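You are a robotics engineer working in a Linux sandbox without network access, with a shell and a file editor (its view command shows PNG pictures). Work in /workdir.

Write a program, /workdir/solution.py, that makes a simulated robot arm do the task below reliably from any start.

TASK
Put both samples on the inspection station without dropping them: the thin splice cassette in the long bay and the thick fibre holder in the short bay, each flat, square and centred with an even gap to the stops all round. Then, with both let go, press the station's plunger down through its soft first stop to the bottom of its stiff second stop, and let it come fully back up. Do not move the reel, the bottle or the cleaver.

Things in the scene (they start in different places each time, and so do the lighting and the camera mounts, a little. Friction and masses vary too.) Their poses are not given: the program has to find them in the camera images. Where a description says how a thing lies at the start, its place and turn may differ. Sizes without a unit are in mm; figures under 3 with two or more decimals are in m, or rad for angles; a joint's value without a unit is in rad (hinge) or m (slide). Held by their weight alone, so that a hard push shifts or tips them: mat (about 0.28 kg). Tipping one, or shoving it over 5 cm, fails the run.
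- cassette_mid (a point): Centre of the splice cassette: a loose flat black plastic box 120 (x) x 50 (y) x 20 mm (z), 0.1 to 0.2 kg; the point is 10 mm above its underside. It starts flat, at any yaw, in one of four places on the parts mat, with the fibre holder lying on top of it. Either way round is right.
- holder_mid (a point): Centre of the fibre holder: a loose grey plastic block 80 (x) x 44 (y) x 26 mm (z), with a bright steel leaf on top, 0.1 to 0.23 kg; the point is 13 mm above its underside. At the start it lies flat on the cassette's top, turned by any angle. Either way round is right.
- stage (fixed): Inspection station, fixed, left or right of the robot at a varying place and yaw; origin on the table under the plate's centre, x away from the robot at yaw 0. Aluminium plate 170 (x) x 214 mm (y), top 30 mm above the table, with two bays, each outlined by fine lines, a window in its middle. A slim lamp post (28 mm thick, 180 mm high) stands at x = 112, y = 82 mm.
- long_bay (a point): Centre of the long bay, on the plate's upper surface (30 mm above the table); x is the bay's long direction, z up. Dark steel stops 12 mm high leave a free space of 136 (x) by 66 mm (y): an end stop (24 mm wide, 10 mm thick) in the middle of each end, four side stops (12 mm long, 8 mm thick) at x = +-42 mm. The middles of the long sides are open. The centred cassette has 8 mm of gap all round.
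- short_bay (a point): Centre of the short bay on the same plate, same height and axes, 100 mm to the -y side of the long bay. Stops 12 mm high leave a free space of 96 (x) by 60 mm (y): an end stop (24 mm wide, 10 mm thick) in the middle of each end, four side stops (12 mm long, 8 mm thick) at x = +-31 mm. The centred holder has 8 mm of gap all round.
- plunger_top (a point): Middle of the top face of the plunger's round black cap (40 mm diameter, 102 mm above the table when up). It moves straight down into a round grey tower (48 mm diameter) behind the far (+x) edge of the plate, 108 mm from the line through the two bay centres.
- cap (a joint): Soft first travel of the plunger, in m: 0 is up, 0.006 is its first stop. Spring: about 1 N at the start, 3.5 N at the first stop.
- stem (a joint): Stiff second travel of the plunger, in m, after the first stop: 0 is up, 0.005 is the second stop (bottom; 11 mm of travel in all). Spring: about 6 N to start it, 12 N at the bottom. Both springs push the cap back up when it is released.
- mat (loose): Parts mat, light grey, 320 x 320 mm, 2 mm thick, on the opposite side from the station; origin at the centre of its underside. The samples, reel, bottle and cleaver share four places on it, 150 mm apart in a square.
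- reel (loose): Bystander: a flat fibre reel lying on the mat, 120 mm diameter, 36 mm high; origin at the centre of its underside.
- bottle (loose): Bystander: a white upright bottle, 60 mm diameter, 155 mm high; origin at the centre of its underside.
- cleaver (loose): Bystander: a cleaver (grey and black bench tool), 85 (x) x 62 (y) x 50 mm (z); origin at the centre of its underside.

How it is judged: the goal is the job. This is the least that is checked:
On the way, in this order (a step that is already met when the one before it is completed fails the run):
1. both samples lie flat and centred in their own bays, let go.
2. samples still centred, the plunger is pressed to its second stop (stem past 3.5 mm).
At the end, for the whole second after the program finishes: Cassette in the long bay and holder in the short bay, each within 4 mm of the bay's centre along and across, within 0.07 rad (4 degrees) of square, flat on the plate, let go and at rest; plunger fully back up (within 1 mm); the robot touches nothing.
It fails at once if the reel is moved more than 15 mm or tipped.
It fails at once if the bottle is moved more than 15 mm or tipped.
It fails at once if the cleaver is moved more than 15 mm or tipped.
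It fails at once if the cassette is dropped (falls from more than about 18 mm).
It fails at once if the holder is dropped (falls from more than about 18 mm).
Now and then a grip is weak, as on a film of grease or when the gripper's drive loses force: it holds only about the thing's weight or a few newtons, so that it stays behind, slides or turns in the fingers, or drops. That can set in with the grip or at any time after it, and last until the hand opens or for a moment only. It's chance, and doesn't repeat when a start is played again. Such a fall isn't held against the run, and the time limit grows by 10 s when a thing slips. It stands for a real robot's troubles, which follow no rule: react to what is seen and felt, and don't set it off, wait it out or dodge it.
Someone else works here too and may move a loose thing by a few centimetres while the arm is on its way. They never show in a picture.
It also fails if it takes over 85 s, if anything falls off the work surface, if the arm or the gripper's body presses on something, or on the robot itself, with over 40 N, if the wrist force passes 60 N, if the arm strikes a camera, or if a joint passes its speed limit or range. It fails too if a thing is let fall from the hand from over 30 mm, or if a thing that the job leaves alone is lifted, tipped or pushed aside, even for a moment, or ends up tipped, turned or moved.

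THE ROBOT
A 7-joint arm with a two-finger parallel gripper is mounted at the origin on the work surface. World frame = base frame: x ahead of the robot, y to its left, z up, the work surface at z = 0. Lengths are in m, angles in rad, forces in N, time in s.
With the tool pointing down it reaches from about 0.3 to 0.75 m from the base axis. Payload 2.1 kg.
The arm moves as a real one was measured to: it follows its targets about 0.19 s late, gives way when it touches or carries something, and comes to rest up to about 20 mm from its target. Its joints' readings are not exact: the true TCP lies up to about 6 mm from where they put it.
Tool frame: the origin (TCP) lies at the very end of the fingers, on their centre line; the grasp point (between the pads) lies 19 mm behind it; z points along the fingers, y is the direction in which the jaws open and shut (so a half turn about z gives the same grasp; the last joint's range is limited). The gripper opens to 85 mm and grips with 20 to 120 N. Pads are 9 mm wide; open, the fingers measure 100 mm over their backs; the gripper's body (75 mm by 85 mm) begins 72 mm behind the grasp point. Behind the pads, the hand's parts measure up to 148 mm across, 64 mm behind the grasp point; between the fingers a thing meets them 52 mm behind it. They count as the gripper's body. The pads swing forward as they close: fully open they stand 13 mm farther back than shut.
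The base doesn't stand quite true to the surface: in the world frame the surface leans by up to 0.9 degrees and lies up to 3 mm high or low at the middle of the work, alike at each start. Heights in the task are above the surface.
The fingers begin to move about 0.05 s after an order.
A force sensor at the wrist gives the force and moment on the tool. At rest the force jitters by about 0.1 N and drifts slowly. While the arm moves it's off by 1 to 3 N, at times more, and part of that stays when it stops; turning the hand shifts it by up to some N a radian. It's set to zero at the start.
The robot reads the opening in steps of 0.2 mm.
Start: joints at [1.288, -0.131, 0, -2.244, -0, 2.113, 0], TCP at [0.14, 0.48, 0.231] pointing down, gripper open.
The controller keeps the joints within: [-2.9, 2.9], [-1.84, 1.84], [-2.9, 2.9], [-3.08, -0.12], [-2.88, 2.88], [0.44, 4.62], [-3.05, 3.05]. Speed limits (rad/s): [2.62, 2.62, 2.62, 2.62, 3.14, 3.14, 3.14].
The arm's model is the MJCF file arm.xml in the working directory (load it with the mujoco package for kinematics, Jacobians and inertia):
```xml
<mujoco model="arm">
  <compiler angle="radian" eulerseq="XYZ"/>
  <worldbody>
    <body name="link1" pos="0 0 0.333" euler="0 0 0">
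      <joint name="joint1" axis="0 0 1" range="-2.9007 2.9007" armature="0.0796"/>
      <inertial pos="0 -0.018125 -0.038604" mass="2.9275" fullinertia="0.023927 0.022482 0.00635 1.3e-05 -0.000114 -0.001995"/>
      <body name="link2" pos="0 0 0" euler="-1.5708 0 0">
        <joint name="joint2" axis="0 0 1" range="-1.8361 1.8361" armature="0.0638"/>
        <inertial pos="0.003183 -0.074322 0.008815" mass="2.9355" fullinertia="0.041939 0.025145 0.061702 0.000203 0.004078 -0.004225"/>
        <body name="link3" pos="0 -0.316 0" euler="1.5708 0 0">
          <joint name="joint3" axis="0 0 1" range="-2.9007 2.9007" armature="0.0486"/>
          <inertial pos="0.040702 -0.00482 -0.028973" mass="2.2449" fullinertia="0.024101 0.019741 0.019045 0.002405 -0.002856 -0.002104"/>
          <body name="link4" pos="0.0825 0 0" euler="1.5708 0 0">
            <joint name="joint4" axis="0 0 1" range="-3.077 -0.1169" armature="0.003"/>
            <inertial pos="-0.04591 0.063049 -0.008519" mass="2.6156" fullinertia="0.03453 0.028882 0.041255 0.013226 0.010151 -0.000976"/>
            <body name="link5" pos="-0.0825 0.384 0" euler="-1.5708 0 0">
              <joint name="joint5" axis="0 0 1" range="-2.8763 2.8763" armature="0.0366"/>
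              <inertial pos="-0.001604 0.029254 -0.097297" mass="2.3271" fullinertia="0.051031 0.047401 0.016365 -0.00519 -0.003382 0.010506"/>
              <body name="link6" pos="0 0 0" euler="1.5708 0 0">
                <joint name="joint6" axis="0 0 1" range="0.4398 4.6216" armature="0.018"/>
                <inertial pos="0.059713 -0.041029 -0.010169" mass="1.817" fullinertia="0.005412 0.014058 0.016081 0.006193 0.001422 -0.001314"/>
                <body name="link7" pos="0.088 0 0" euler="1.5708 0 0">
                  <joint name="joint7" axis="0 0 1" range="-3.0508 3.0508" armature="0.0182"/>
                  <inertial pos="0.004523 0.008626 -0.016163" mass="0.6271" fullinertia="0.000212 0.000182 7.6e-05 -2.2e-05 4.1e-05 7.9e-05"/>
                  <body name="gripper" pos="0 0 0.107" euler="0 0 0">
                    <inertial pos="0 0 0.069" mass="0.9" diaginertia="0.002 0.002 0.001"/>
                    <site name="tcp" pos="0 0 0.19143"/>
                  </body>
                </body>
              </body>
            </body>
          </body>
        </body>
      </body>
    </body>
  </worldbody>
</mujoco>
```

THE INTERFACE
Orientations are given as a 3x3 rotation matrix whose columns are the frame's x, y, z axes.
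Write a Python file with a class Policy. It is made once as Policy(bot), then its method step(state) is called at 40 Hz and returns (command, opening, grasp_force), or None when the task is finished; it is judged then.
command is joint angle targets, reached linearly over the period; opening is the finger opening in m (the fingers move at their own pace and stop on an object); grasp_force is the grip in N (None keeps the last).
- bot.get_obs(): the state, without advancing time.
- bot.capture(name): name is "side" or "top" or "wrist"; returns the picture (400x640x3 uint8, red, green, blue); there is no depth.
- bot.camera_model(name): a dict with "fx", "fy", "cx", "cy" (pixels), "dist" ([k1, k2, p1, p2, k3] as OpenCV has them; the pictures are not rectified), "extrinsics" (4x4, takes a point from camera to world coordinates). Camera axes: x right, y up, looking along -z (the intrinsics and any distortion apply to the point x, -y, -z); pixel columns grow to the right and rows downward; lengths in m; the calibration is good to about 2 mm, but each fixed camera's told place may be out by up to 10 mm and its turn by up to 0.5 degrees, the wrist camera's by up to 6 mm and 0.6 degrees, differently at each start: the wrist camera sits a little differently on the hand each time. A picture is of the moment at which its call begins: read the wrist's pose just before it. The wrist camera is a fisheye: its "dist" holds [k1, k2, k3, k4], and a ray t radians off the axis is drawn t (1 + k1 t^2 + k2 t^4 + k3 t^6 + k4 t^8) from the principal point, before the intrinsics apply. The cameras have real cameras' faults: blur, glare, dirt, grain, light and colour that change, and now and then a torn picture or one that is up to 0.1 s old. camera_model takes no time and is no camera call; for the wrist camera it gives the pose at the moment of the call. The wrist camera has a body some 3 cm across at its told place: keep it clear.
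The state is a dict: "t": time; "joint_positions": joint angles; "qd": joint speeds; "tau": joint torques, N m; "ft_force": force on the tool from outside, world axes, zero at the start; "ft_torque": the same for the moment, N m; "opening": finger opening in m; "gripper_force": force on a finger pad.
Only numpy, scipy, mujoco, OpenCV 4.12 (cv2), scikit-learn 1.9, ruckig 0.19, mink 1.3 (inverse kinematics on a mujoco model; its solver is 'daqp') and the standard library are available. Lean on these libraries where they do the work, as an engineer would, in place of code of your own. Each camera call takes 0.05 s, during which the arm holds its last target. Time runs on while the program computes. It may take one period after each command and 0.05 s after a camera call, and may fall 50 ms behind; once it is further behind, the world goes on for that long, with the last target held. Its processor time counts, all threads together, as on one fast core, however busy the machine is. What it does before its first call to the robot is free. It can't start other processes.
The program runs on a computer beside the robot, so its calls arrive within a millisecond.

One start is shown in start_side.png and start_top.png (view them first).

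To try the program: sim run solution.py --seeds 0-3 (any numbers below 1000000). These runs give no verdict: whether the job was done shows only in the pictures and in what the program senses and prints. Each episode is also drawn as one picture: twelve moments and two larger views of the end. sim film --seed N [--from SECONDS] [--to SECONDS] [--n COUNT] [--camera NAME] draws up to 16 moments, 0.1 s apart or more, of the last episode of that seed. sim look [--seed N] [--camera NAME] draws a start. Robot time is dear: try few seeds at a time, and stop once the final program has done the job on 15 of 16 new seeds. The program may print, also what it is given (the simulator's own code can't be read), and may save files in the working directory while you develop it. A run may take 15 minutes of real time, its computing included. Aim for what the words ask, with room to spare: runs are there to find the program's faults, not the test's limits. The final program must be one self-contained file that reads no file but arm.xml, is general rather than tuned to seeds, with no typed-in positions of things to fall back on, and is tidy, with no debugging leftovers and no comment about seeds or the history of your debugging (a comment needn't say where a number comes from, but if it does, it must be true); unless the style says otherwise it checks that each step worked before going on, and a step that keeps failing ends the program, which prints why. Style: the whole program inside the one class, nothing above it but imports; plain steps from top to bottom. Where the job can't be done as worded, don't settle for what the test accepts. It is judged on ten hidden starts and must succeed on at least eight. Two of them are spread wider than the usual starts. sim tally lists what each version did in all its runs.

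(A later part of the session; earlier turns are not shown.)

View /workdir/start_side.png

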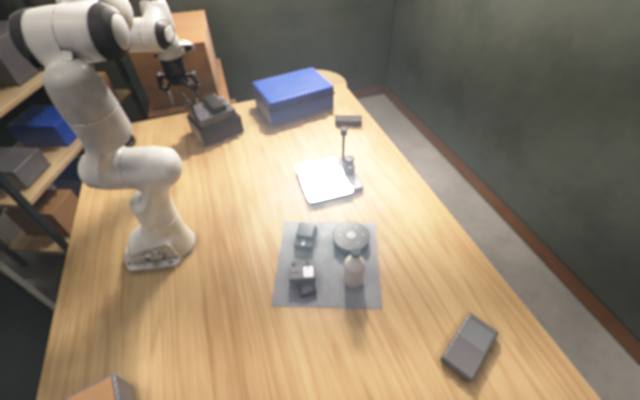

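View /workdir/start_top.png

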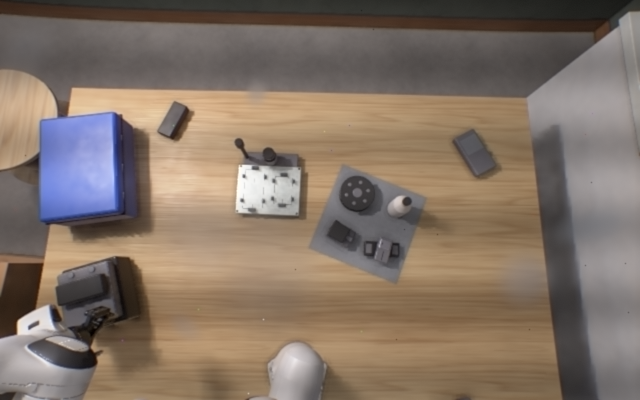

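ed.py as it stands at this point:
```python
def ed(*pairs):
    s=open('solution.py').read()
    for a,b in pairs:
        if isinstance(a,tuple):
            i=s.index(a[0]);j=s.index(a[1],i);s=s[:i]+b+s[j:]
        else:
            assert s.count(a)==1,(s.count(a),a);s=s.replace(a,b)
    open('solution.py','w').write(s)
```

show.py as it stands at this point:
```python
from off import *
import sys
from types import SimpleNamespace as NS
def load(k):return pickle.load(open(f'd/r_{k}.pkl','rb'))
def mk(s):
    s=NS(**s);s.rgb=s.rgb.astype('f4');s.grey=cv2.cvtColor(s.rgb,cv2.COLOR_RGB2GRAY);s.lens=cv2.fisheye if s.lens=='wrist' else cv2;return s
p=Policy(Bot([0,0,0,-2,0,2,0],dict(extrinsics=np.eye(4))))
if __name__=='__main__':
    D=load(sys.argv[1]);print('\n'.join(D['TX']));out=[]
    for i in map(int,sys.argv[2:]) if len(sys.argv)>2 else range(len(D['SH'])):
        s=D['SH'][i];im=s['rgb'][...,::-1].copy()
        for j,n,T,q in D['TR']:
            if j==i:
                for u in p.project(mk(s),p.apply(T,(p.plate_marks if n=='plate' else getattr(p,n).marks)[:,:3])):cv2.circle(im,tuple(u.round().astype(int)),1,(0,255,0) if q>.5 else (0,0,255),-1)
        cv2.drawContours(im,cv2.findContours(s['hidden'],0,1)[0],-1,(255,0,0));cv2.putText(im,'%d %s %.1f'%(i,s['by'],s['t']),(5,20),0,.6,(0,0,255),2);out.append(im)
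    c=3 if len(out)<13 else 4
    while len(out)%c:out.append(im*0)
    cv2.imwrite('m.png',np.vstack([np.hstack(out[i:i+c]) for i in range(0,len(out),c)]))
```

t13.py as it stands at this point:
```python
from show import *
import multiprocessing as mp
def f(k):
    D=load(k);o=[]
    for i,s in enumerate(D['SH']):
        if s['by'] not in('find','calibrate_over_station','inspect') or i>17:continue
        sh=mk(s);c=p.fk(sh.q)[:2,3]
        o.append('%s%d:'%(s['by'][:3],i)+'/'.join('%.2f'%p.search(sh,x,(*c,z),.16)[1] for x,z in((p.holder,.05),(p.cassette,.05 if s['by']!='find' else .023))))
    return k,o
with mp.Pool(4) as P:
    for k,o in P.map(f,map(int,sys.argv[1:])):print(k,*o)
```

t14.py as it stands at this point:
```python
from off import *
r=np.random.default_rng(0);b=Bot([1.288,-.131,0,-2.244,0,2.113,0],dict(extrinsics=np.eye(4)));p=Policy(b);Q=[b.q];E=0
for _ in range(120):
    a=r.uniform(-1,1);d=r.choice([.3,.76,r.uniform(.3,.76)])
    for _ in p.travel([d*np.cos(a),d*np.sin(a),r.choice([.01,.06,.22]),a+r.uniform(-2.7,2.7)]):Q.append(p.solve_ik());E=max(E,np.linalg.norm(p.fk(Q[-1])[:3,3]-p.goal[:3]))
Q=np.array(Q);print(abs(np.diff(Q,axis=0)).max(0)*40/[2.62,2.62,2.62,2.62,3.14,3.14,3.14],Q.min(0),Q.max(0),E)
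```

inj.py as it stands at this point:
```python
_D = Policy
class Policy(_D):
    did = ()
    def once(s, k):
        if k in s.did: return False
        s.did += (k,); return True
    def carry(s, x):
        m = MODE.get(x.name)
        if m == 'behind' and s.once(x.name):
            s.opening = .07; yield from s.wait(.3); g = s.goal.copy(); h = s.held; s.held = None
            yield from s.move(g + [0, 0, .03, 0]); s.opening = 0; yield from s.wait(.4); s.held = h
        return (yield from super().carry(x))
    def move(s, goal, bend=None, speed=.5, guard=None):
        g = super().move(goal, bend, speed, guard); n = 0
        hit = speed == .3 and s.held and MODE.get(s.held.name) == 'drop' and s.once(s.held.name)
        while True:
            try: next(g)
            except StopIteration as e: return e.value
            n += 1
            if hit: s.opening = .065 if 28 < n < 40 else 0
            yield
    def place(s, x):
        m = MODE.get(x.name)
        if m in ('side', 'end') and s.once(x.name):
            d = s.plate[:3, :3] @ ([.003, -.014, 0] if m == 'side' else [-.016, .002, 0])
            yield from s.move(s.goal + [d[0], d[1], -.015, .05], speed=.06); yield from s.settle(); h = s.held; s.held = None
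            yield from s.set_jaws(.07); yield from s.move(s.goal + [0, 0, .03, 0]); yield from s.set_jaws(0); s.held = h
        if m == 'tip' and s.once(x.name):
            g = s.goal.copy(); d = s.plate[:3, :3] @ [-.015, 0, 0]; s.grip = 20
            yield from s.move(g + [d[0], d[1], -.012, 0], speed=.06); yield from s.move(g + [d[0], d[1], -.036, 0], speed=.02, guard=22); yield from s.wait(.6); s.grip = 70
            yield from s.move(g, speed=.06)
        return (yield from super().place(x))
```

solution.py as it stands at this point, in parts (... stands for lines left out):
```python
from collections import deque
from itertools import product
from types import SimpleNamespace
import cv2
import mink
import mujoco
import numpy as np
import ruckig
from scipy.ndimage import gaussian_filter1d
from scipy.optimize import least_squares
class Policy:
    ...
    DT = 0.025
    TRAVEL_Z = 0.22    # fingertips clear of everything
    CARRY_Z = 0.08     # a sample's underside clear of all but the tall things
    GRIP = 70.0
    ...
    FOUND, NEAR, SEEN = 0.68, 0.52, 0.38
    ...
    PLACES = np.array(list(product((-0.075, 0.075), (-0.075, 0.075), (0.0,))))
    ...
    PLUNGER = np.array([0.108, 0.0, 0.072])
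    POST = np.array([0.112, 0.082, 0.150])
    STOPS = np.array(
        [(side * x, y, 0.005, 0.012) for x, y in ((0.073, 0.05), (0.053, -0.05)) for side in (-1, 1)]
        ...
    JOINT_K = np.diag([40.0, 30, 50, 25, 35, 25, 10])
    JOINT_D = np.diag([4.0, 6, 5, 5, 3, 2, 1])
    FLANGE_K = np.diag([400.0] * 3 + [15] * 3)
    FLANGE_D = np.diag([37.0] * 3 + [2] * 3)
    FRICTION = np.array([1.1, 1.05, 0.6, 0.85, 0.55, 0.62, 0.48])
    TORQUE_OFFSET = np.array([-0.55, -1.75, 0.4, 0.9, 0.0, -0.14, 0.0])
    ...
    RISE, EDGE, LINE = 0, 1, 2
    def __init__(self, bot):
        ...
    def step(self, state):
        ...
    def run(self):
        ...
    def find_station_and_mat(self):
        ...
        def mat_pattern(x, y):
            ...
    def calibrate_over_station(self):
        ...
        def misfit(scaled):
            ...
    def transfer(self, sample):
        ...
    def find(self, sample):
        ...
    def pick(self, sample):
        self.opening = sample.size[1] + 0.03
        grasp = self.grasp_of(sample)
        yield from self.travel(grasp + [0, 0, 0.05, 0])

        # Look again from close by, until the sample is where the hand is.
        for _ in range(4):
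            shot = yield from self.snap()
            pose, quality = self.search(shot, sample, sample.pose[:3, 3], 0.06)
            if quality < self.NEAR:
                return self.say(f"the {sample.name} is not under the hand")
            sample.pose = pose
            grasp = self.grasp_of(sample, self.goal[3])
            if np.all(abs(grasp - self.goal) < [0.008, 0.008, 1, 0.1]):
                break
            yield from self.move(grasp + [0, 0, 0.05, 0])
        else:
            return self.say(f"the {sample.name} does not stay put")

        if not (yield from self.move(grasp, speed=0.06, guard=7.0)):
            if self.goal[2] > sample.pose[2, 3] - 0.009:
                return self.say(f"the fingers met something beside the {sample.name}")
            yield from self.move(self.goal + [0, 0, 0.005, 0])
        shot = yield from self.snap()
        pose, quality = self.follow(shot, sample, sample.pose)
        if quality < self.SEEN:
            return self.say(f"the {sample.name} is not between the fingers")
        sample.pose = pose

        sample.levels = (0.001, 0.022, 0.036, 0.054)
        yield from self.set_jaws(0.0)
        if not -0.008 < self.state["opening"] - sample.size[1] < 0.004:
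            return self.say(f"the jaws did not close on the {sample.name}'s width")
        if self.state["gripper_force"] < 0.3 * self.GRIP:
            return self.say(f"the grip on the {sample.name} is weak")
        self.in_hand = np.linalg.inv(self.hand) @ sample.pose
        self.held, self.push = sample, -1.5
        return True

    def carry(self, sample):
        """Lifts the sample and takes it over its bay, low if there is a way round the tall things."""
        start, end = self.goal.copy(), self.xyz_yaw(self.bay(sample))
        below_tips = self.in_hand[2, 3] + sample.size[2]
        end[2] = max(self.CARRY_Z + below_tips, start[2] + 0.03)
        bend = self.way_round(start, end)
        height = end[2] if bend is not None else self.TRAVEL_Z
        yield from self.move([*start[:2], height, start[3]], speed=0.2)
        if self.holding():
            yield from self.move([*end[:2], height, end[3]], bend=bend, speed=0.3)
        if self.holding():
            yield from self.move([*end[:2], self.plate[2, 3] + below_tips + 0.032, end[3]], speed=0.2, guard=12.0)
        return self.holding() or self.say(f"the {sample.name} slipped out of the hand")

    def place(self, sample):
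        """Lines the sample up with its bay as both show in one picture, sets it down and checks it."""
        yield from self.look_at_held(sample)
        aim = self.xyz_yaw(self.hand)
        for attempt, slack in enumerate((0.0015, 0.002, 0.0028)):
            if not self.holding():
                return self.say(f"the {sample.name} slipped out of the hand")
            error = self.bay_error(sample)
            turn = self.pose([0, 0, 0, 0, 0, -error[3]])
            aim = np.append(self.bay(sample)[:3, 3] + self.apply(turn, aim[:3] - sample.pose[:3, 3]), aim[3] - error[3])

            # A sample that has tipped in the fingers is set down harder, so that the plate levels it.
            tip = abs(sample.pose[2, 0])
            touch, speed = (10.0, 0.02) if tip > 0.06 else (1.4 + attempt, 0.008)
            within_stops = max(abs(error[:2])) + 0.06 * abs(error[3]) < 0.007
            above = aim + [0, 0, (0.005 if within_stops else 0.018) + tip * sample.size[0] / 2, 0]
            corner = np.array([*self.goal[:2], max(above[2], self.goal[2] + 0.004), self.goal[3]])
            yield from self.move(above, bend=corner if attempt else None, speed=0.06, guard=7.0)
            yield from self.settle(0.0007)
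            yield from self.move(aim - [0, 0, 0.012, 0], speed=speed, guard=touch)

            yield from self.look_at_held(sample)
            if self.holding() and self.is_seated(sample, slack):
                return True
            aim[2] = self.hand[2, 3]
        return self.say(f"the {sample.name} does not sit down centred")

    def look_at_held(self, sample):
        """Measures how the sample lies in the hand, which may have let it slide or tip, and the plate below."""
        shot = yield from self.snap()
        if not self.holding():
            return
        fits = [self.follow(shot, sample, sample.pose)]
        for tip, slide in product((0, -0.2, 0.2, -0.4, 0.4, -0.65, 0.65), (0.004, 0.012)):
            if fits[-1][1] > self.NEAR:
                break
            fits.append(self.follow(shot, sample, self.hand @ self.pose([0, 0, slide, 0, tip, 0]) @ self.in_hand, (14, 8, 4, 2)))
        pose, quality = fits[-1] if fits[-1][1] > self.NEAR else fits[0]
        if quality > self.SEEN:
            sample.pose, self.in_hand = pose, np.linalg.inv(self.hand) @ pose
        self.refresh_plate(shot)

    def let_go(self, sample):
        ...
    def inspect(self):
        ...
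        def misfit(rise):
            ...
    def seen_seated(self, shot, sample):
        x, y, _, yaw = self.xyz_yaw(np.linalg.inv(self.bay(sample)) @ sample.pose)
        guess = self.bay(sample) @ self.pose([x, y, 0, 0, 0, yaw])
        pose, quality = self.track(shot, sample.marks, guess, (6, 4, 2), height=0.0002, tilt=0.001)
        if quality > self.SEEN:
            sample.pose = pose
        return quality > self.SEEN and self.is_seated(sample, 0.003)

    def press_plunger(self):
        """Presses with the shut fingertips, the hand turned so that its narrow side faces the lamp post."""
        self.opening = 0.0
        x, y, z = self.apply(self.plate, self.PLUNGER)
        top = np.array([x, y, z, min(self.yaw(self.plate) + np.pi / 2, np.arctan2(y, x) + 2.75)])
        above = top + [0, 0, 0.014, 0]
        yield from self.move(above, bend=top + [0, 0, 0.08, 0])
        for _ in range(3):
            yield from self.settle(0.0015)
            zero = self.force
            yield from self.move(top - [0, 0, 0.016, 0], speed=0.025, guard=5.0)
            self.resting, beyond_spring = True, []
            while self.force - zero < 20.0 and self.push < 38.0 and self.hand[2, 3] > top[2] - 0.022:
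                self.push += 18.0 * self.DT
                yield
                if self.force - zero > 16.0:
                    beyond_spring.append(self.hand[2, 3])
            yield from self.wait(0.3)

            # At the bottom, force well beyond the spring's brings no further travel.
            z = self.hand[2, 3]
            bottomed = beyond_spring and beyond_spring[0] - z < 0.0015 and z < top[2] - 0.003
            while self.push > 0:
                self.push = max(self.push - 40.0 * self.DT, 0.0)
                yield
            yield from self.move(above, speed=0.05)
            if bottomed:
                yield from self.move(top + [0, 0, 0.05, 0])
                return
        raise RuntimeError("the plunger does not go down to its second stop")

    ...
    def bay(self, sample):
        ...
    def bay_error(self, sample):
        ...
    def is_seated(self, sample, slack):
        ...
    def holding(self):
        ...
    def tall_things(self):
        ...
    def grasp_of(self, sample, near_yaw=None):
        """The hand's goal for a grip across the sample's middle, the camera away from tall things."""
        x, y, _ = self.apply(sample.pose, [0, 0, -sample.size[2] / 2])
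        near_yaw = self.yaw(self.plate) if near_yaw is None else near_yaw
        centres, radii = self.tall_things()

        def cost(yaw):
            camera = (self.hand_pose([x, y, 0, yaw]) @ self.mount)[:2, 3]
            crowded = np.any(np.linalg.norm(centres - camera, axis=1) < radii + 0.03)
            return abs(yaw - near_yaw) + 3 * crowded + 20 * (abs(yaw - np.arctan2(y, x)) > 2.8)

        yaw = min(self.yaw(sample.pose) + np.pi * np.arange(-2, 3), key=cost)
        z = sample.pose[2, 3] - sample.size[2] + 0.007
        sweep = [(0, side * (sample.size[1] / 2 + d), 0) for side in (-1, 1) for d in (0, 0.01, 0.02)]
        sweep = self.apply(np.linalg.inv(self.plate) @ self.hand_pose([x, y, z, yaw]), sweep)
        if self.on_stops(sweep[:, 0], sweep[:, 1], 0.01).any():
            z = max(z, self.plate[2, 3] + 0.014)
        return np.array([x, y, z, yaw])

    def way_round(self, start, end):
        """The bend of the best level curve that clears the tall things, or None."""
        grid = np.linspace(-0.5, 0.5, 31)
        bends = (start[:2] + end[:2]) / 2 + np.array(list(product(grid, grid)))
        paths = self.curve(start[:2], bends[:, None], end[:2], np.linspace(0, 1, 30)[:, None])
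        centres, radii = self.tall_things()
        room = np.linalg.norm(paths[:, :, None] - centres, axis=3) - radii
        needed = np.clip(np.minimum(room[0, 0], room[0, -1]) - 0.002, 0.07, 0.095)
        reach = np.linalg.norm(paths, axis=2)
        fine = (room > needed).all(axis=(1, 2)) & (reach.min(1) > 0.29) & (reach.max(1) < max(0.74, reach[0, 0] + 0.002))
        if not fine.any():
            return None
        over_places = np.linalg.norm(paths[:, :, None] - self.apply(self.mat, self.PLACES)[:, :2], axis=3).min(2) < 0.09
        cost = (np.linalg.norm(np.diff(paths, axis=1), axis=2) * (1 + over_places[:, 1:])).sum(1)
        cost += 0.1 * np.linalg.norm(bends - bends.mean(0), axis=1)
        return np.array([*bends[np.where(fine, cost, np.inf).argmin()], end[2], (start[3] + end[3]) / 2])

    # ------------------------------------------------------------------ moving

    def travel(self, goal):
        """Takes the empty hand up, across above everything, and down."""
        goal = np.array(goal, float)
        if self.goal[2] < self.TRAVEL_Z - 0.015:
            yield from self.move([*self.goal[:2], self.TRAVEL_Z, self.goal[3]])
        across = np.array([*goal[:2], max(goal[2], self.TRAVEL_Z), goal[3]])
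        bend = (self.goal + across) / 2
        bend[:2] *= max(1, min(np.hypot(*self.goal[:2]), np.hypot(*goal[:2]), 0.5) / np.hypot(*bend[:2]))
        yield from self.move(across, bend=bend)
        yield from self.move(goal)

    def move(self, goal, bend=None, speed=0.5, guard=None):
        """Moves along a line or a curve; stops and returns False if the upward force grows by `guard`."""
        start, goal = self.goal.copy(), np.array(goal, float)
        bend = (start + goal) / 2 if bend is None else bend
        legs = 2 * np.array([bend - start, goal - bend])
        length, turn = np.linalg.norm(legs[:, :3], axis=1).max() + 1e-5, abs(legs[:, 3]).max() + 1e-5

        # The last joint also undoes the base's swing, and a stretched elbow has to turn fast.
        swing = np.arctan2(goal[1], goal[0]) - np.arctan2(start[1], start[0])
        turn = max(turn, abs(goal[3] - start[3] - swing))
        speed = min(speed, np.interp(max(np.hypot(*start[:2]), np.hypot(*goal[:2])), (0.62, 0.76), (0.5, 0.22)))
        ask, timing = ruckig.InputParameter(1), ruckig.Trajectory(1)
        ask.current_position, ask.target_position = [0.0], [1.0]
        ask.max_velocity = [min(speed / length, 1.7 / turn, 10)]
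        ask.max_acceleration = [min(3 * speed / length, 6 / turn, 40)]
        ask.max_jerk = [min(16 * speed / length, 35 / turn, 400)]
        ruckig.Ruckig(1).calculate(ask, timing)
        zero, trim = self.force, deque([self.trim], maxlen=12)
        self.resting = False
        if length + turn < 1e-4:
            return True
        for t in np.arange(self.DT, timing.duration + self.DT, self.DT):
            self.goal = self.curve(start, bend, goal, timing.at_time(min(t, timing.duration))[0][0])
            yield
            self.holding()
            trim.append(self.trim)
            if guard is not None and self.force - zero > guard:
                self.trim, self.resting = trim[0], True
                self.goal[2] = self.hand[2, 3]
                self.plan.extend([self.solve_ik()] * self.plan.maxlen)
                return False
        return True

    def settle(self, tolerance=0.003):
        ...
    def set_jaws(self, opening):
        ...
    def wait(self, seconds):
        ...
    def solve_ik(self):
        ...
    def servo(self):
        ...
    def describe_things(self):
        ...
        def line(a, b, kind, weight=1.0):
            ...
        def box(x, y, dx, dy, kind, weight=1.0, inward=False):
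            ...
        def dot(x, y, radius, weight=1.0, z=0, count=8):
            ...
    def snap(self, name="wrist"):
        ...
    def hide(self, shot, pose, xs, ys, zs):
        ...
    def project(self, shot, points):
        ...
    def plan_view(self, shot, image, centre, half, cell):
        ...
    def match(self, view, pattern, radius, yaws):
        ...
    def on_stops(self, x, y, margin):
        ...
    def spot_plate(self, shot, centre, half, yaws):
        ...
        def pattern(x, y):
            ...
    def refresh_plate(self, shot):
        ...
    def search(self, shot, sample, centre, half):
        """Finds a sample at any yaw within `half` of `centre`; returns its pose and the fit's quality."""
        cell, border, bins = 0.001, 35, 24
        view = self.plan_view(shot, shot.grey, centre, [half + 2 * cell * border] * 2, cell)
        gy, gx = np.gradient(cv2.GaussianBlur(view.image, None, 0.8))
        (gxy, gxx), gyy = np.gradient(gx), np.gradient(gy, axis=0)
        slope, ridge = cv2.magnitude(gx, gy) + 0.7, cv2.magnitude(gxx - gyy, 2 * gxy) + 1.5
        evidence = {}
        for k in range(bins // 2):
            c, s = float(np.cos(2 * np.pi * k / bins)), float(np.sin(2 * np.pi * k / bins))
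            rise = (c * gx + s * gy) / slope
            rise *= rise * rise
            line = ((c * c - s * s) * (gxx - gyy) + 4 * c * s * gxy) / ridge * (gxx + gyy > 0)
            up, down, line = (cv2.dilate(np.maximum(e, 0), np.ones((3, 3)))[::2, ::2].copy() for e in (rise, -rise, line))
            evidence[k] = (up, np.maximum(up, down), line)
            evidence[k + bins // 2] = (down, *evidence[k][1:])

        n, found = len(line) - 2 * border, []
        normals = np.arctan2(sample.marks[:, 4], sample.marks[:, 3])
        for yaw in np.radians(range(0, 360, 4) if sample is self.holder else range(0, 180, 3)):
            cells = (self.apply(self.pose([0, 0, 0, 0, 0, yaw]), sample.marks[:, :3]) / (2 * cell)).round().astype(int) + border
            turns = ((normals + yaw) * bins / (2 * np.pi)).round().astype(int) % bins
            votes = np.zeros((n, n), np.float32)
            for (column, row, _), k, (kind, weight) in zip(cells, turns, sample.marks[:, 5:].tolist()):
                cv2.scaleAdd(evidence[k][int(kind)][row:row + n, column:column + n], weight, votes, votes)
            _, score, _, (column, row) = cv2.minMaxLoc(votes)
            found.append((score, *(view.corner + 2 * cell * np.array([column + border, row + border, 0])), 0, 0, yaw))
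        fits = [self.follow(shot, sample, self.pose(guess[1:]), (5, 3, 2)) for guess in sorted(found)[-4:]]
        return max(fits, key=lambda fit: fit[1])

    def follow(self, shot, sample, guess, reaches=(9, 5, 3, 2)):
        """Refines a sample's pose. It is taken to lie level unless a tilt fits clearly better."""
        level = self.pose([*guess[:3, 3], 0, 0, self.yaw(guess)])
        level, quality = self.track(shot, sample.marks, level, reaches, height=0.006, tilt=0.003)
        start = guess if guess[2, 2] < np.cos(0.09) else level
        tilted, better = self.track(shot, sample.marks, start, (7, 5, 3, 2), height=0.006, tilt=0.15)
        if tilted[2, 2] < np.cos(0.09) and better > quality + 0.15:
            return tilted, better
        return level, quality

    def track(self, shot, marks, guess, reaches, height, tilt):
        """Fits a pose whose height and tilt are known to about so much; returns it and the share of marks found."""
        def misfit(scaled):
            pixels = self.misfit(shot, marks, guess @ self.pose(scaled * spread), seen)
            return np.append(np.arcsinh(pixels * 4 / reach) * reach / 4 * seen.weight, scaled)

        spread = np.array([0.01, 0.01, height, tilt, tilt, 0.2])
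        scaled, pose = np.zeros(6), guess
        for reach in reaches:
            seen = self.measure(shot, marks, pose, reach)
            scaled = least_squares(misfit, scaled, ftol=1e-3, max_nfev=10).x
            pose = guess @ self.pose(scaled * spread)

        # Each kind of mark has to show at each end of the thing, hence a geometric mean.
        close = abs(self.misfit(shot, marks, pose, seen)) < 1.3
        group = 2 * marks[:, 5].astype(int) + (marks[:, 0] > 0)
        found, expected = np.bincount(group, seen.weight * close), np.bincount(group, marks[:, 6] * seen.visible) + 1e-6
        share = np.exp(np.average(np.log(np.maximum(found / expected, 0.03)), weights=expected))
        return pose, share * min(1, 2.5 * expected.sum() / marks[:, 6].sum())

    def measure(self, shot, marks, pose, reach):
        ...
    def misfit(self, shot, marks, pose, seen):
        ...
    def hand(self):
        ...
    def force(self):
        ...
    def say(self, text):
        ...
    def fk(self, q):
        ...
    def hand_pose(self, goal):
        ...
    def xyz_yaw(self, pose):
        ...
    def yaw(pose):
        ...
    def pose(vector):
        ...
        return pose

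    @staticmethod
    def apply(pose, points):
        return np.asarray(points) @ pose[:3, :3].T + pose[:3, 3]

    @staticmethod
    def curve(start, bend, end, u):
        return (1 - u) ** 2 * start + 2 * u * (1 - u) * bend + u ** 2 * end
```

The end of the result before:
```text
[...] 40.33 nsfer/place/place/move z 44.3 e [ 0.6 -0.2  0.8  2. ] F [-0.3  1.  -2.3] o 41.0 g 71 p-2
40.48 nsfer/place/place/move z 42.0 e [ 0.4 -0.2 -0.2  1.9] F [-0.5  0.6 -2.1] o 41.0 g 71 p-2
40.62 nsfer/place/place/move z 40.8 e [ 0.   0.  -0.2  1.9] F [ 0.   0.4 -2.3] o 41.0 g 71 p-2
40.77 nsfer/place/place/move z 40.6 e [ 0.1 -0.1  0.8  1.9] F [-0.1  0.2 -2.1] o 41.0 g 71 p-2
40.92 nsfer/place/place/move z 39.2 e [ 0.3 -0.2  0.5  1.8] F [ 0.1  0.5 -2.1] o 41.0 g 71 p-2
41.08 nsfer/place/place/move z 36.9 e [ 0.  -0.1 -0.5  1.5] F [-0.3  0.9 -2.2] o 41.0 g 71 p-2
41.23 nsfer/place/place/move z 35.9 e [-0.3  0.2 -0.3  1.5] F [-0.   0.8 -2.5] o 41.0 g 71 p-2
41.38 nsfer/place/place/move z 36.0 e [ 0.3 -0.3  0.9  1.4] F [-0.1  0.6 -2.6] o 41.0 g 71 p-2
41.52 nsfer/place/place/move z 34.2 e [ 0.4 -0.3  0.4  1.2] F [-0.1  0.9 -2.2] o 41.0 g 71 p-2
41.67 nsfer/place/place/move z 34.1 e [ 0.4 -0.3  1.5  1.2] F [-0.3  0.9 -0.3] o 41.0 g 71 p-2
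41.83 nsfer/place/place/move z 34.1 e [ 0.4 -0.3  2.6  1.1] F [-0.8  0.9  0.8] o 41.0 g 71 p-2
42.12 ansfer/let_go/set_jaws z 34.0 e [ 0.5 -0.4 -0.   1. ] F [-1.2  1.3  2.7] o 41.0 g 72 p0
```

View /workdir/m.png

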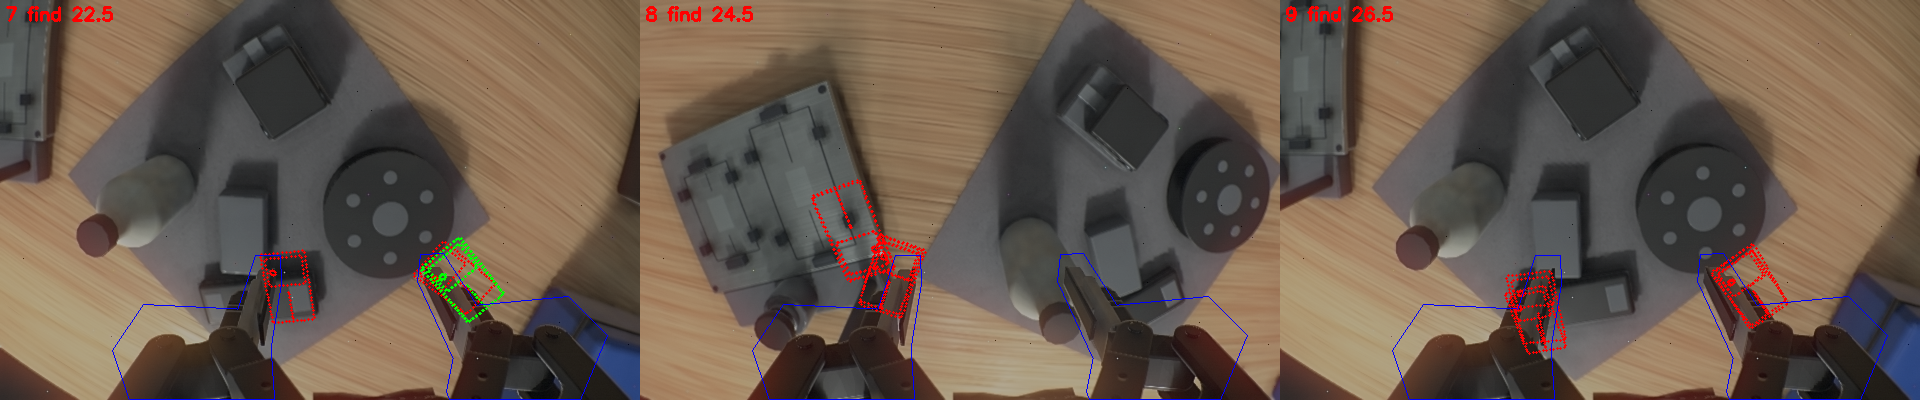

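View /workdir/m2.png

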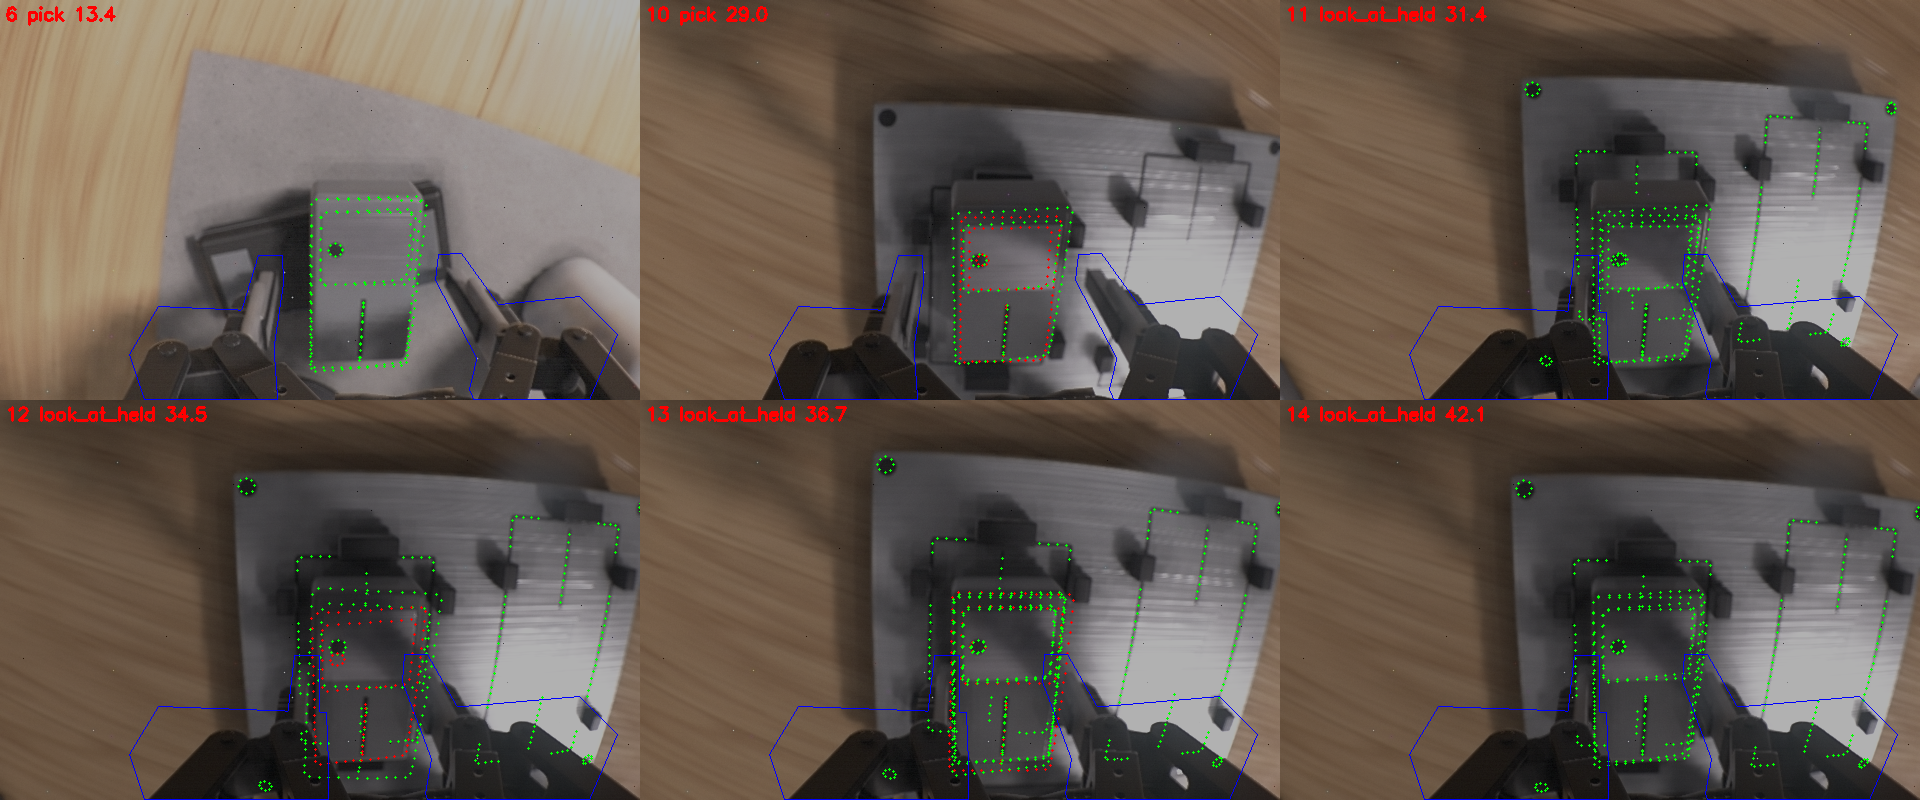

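```bash
cd /workdir; python - <<'E'
from ed import ed
ed((("    def follow(","    def track("),'''    def follow(self, shot, sample, guess, reaches=(9, 5, 3)):
        """Refines a sample's pose, its height last. It is taken to lie level unless a tilt fits clearly better."""
        level = self.pose([*guess[:3, 3], 0, 0, self.yaw(guess)])
        level, _ = self.track(shot, sample.marks, level, reaches, height=0.0001, tilt=0.0001)
        level, quality = self.track(shot, sample.marks, level, (5, 3, 2), height=0.006, tilt=0.003)
        start = guess if guess[2, 2] < np.cos(0.09) else level
        tilted, better = self.track(shot, sample.marks, start, (*reaches, 2), height=0.006, tilt=0.15)
        if tilted[2, 2] < np.cos(0.09) and better > quality + 0.15:
            return tilted, better
        return level, quality

'''),
("self.pose(guess[1:]), (5, 3, 2))","self.pose(guess[1:]), (6, 4))"),
("        (gxy, gxx), gyy = np.gradient(gx), np.gradient(gy, axis=0)\n",'''        (gxy, gxx), gyy = np.gradient(gx), np.gradient(gy, axis=0)
        hidden = self.plan_view(shot, shot.hidden, centre, extent, cell).image > 0
        for derivative in (gx, gy, gxx, gxy, gyy):
            derivative[hidden] = 0
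'''),
("        view = self.plan_view(shot, shot.grey, centre, [half + 2 * cell * border] * 2, cell)","        extent = [half + 2 * cell * border] * 2\n        view = self.plan_view(shot, shot.grey, centre, extent, cell)"),
(("        fits = [self.follow(shot, sample, sample.pose)]","        if quality > self.SEEN:\n            sample.pose, self.in_hand"),
'''        pose, quality = self.follow(shot, sample, sample.pose)
        if quality < self.FOUND:
            pose, quality = max((pose, quality), self.search(shot, sample, sample.pose[:3, 3], 0.02), key=lambda fit: fit[1])
        for tip, slide in product((0, -0.2, 0.2, -0.4, 0.4, -0.65, 0.65), (0.004, 0.012)):
            if quality > self.NEAR:
                break
            fit = self.follow(shot, sample, self.hand @ self.pose([0, 0, slide, 0, tip, 0]) @ self.in_hand, (14, 8, 4))
            if fit[1] > max(quality + 0.15, self.NEAR):
                pose, quality = fit
'''),
("        aim = self.xyz_yaw(self.hand)\n",""),("            aim[2] = self.hand[2, 3]\n",""),
("            aim = np.append(self.bay(sample)[:3, 3] + self.apply(turn, aim[:3] - sample.pose[:3, 3]), aim[3] - error[3])\n",
"            aim = self.bay(sample)[:3, 3] + self.apply(turn, self.hand[:3, 3] - sample.pose[:3, 3])\n            aim = np.append(aim, self.yaw(self.hand) - error[3])\n"),
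(("            corner = np.array([*self.goal","            yield from self.settle(0.0007)"),'''            if attempt:
                above[2] = max(above[2], self.goal[2] + 0.004)
                yield from self.move([*self.goal[:2], above[2], self.goal[3]], speed=0.06)
            yield from self.move(above, speed=0.06, guard=7.0)
'''),
("deque([self.trim], maxlen=12)","self.trim"),("            trim.append(self.trim)\n",""),("trim[0], True","trim, True"),
(("    def way_round(","        centres, radii = self.tall_things()\n        room"),'''    def way_round(self, start, end):
        """The two bends of the best level curve that clears the tall things, or none."""
        legs = [length * np.array([np.cos(a), np.sin(a)]) for length in (0.02, 0.12, 0.24, 0.38) for a in np.radians(range(0, 360, 24))]
        bends = np.array(list(product(legs, legs))) + [start[:2], end[:2]]
        paths = self.curve([start[:2], bends[:, :1], bends[:, 1:], end[:2]], np.linspace(0, 1, 25)[:, None])
'''),
(("        if not fine.any():","    # ------------------------------------------------------------------ moving"),'''        if not fine.any():
            return ()

        # Short and smooth is best, and not over the other things on the mat.
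        bends, paths = bends[fine], paths[fine]
        over_places = np.linalg.norm(paths[:, :, None] - self.apply(self.mat, self.PLACES)[:, :2], axis=3).min(2) < 0.09
        steps = np.linalg.norm(np.diff(paths, axis=1), axis=2)
        first, second = bends[((steps * (1 + 2 * over_places[:, 1:])).mean(1) + 0.5 * steps.max(1)).argmin()]
        return [*first, end[2], (2 * start[3] + end[3]) / 3], [*second, end[2], (start[3] + 2 * end[3]) / 3]

'''),
("bend = self.way_round","bends = self.way_round"),("if bend is not None else self.TRAVEL_Z","if bends else self.TRAVEL_Z"),("bend=bend, speed=0.3","bends, speed=0.35"),
("move(across, bend=bend)","move(across, [bend])"),("bend=top + [0, 0, 0.08, 0]","[top + [0, 0, 0.08, 0]]"),
("goal, bend=None,","goal, bends=(),"),
('''        bend = (start + goal) / 2 if bend is None else bend
        legs = 2 * np.array([bend - start, goal - bend])
''','''        points = np.array([start, *bends, goal])
        legs = (len(points) - 1) * np.diff(points, axis=0)
'''),("self.curve(start, bend, goal, timing","self.curve(points, timing"),
('''    def curve(start, bend, end, u):
        return (1 - u) ** 2 * start + 2 * u * (1 - u) * bend + u ** 2 * end
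''','''    def curve(points, u):
        """The Bezier curve with these control points, at u from 0 to 1."""
        while len(points) > 1:
            points = [(1 - u) * a + u * b for a, b in zip(points, points[1:])]
        return points[0]
'''))
E
cat > t15.py <<'E'
from show import *
import multiprocessing as mp
def f(k):
    D=load(k);o=[];last={}
    for i,n,T,q in D['TR']:
        s=D['SH'][i]
        if n!='plate' and s['by']=='pick' and n in last and last[n][0]==i-1 and D['SH'][i-1]['by']=='pick':
            G=last[n][1];T2,q2=p.follow(mk(s),getattr(p,n),G);o.append('%s%d dz %.1f>%.1f q %.2f>%.2f |'%(n[0],i,(T[2,3]-G[2,3])*1e3,(T2[2,3]-G[2,3])*1e3,q,q2))
        last[n]=(i,T)
    return k,o
with mp.Pool(4) as P:
    for k,o in P.map(f,range(5,15)):print(k,*o)
for f in sorted(glob.glob('d/start*'),key=os.path.getmtime):
    cam,ims=pickle.load(open(f,'rb'))['top'];p=Policy(Bot([0,0,0,-2,0,2,0],cam,ims[0]));drive(p.find_station_and_mat());w=p.whiteness.copy();o=[]
    for i in range(4):
        if i==w.argmax():continue
        p.whiteness=w.copy();p.whiteness[i]=-1;t=time.time()
        o+=[len(p.way_round(np.r_[p.apply(p.mat,p.PLACES[i]),0],p.xyz_yaw(p.bay(s)))) for s in(p.holder,p.cassette)]
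    print(w,o,'%.2f'%((time.time()-t)/2))
E
export OMP_NUM_THREADS=1; python t15.py; python t13.py 6 9 10 13 14; python t14.py; sed -i 's/speed == .3 /speed == .35 /' inj.py
run(){ cat solution.py devtail.py inj.py > dev$1.py; echo "MODE=$2" >> dev$1.py; sim run dev$1.py --seeds $1; }
run 1 "dict(holder='drop')"; run 14 "dict(holder='end')"
```

```text
5 h6 dz 0.2>0.1 q 0.74>0.78 | c11 dz 0.4>0.4 q 0.68>0.67 |
6 h6 dz -3.0>-2.8 q 0.78>0.78 | c11 dz 0.3>0.3 q 0.70>0.70 |
7 h6 dz 0.6>0.7 q 0.71>0.70 | c11 dz 0.4>0.4 q 0.71>0.71 |
8 h6 dz 0.1>-0.0 q 0.69>0.72 | c11 dz 0.8>0.8 q 0.76>0.76 |
9 h6 dz 0.8>0.6 q 0.78>0.79 | c11 dz -0.0>-0.0 q 0.80>0.80 |
10 h6 dz 0.1>0.2 q 0.83>0.83 | c11 dz -0.1>-0.1 q 0.73>0.76 |
11 h6 dz 0.1>-0.0 q 0.84>0.82 | h10 dz 0.5>0.5 q 0.77>0.74 | c15 dz 0.6>0.7 q 0.67>0.64 |
12 h6 dz 0.2>0.3 q 0.80>0.79 | h9 dz -0.5>-0.3 q 0.79>0.79 | c14 dz -0.0>-0.0 q 0.65>0.66 | c17 dz 0.1>0.1 q 0.71>0.71 |
13 h6 dz -0.3>-0.3 q 0.82>0.82 |
14 h6 dz 7.5>0.2 q 0.73>0.76 | h10 dz -14.9>-8.7 q 0.49>0.57 | c17 dz 0.3>0.3 q 0.69>0.69 | c21 dz -7.7>0.6 q 0.57>0.83 |
[0.   0.   0.   0.15] [2, 2, 2, 2, 2, 2] 0.03
[0.   0.   0.04 0.08] [2, 2, 2, 2, 2, 2] 0.03
[0.   0.06 0.04 0.  ] [2, 2, 2, 2, 0, 2] 0.03
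[0.   0.15 0.   0.02] [2, 2, 2, 2, 2, 2] 0.03
[0.   0.01 0.01 0.  ] [2, 2, 2, 2, 2, 2] 0.04
[0.   0.   0.   0.09] [2, 2, 2, 2, 2, 2] 0.03
[0.   0.02 0.22 0.  ] [2, 2, 2, 2, 2, 2] 0.03
[0.01 0.   0.09 0.  ] [2, 2, 2, 2, 2, 2] 0.03
[0.   0.03 0.   0.02] [2, 2, 2, 2, 2, 2] 0.03
[0.12 0.02 0.   0.  ] [2, 2, 2, 2, 2, 2] 0.04
[0.   0.   0.18 0.  ] [2, 2, 2, 2, 2, 2] 0.03
[0.05 0.   0.   0.  ] [2, 2, 2, 2, 2, 2] 0.04
6 cal1:0.58/0.39 cal2:0.51/0.42 cal3:0.45/0.43 fin4:0.91/0.56 fin9:0.34/0.91 ins14:0.92/0.84 ins15:0.89/0.83
9 cal1:0.50/0.43 cal2:0.38/0.41 cal3:0.48/0.46 fin4:0.90/0.62 fin9:0.40/0.96 ins14:0.87/0.76 ins15:0.84/0.74
10 cal1:0.45/0.41 cal2:0.33/0.39 cal3:0.39/0.40 fin4:0.90/0.74 fin9:0.38/0.92 ins14:0.94/0.81 ins15:0.93/0.82
13 cal1:0.54/0.43 cal2:0.33/0.44 cal3:0.51/0.57 fin4:0.94/0.77 fin7:0.28/0.73 fin8:0.36/0.37 fin9:0.36/0.68 fin10:0.56/0.42 fin11:0.26/0.67
14 cal1:0.58/0.38 cal2:0.63/0.58 cal3:0.54/0.44 fin4:0.91/0.65 fin8:0.89/0.43 fin15:0.45/0.97
[0.7  0.61 0.   0.61 0.   0.6  0.62] [-0.99 -1.08 -0.   -3.04 -0.    1.74 -2.67] [ 1.29  0.95  0.   -0.97  0.    2.88  2.69] 1.6179640153568647e-06
seed 1: ran (3.64 s, 0.07 s of it while the program computed)
  peaks (forces smoothed over 0.04 s; joint_speed as a share of its limit): {'wrist_N': 2.42, 'joint_speed': 0.41}
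  printed:
    Traceback (most recent call last):
      File "/workdir/dev1.py", line 823, in step
        try: r = super().step(st)
                 ~~~~~~~~~~~~^^^^
      File "/workdir/dev1.py", line 86, in step
        next(self.script)
        ~~~~^^^^^^^^^^^^^
      File "/workdir/dev1.py", line 98, in run
        yield from self.calibrate_over_station()
      File "/workdir/dev1.py", line 147, in calibrate_over_station
        yield from (self.move(goal) if views else self.travel(goal))
      File "/workdir/dev1.py", line 455, in travel
        yield from self.move(goal)
      File "/workdir/dev1.py", line 868, in move
        try: next(g)
             ~~~~^^^
      File "/workdir/dev1.py", line 460, in move
        points = np.array([start, *bends, goal])
                          ^^^^^^^^^^^^^^^^^^^^^
    TypeError: Value after * must be an iterable, not NoneType
    
    log 15 err []
seed 1 drawn, picture: /workdir/pics/film_31_1.png
1 run
seed 14: ran (3.92 s, 0.07 s of it while the program computed)
  peaks (forces smoothed over 0.04 s; joint_speed as a share of its limit): {'wrist_N': 2.45, 'joint_speed': 0.42}
  printed:
    Traceback (most recent call last):
      File "/workdir/dev14.py", line 823, in step
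        try: r = super().step(st)
                 ~~~~~~~~~~~~^^^^
      File "/workdir/dev14.py", line 86, in step
        next(self.script)
        ~~~~^^^^^^^^^^^^^
      File "/workdir/dev14.py", line 98, in run
        yield from self.calibrate_over_station()
      File "/workdir/dev14.py", line 147, in calibrate_over_station
        yield from (self.move(goal) if views else self.travel(goal))
      File "/workdir/dev14.py", line 455, in travel
        yield from self.move(goal)
      File "/workdir/dev14.py", line 868, in move
        try: next(g)
             ~~~~^^^
      File "/workdir/dev14.py", line 460, in move
        points = np.array([start, *bends, goal])
                          ^^^^^^^^^^^^^^^^^^^^^
    TypeError: Value after * must be an iterable, not NoneType
    
    log 16 err []
seed 14 drawn, picture: /workdir/pics/film_32_14.png
1 run
```

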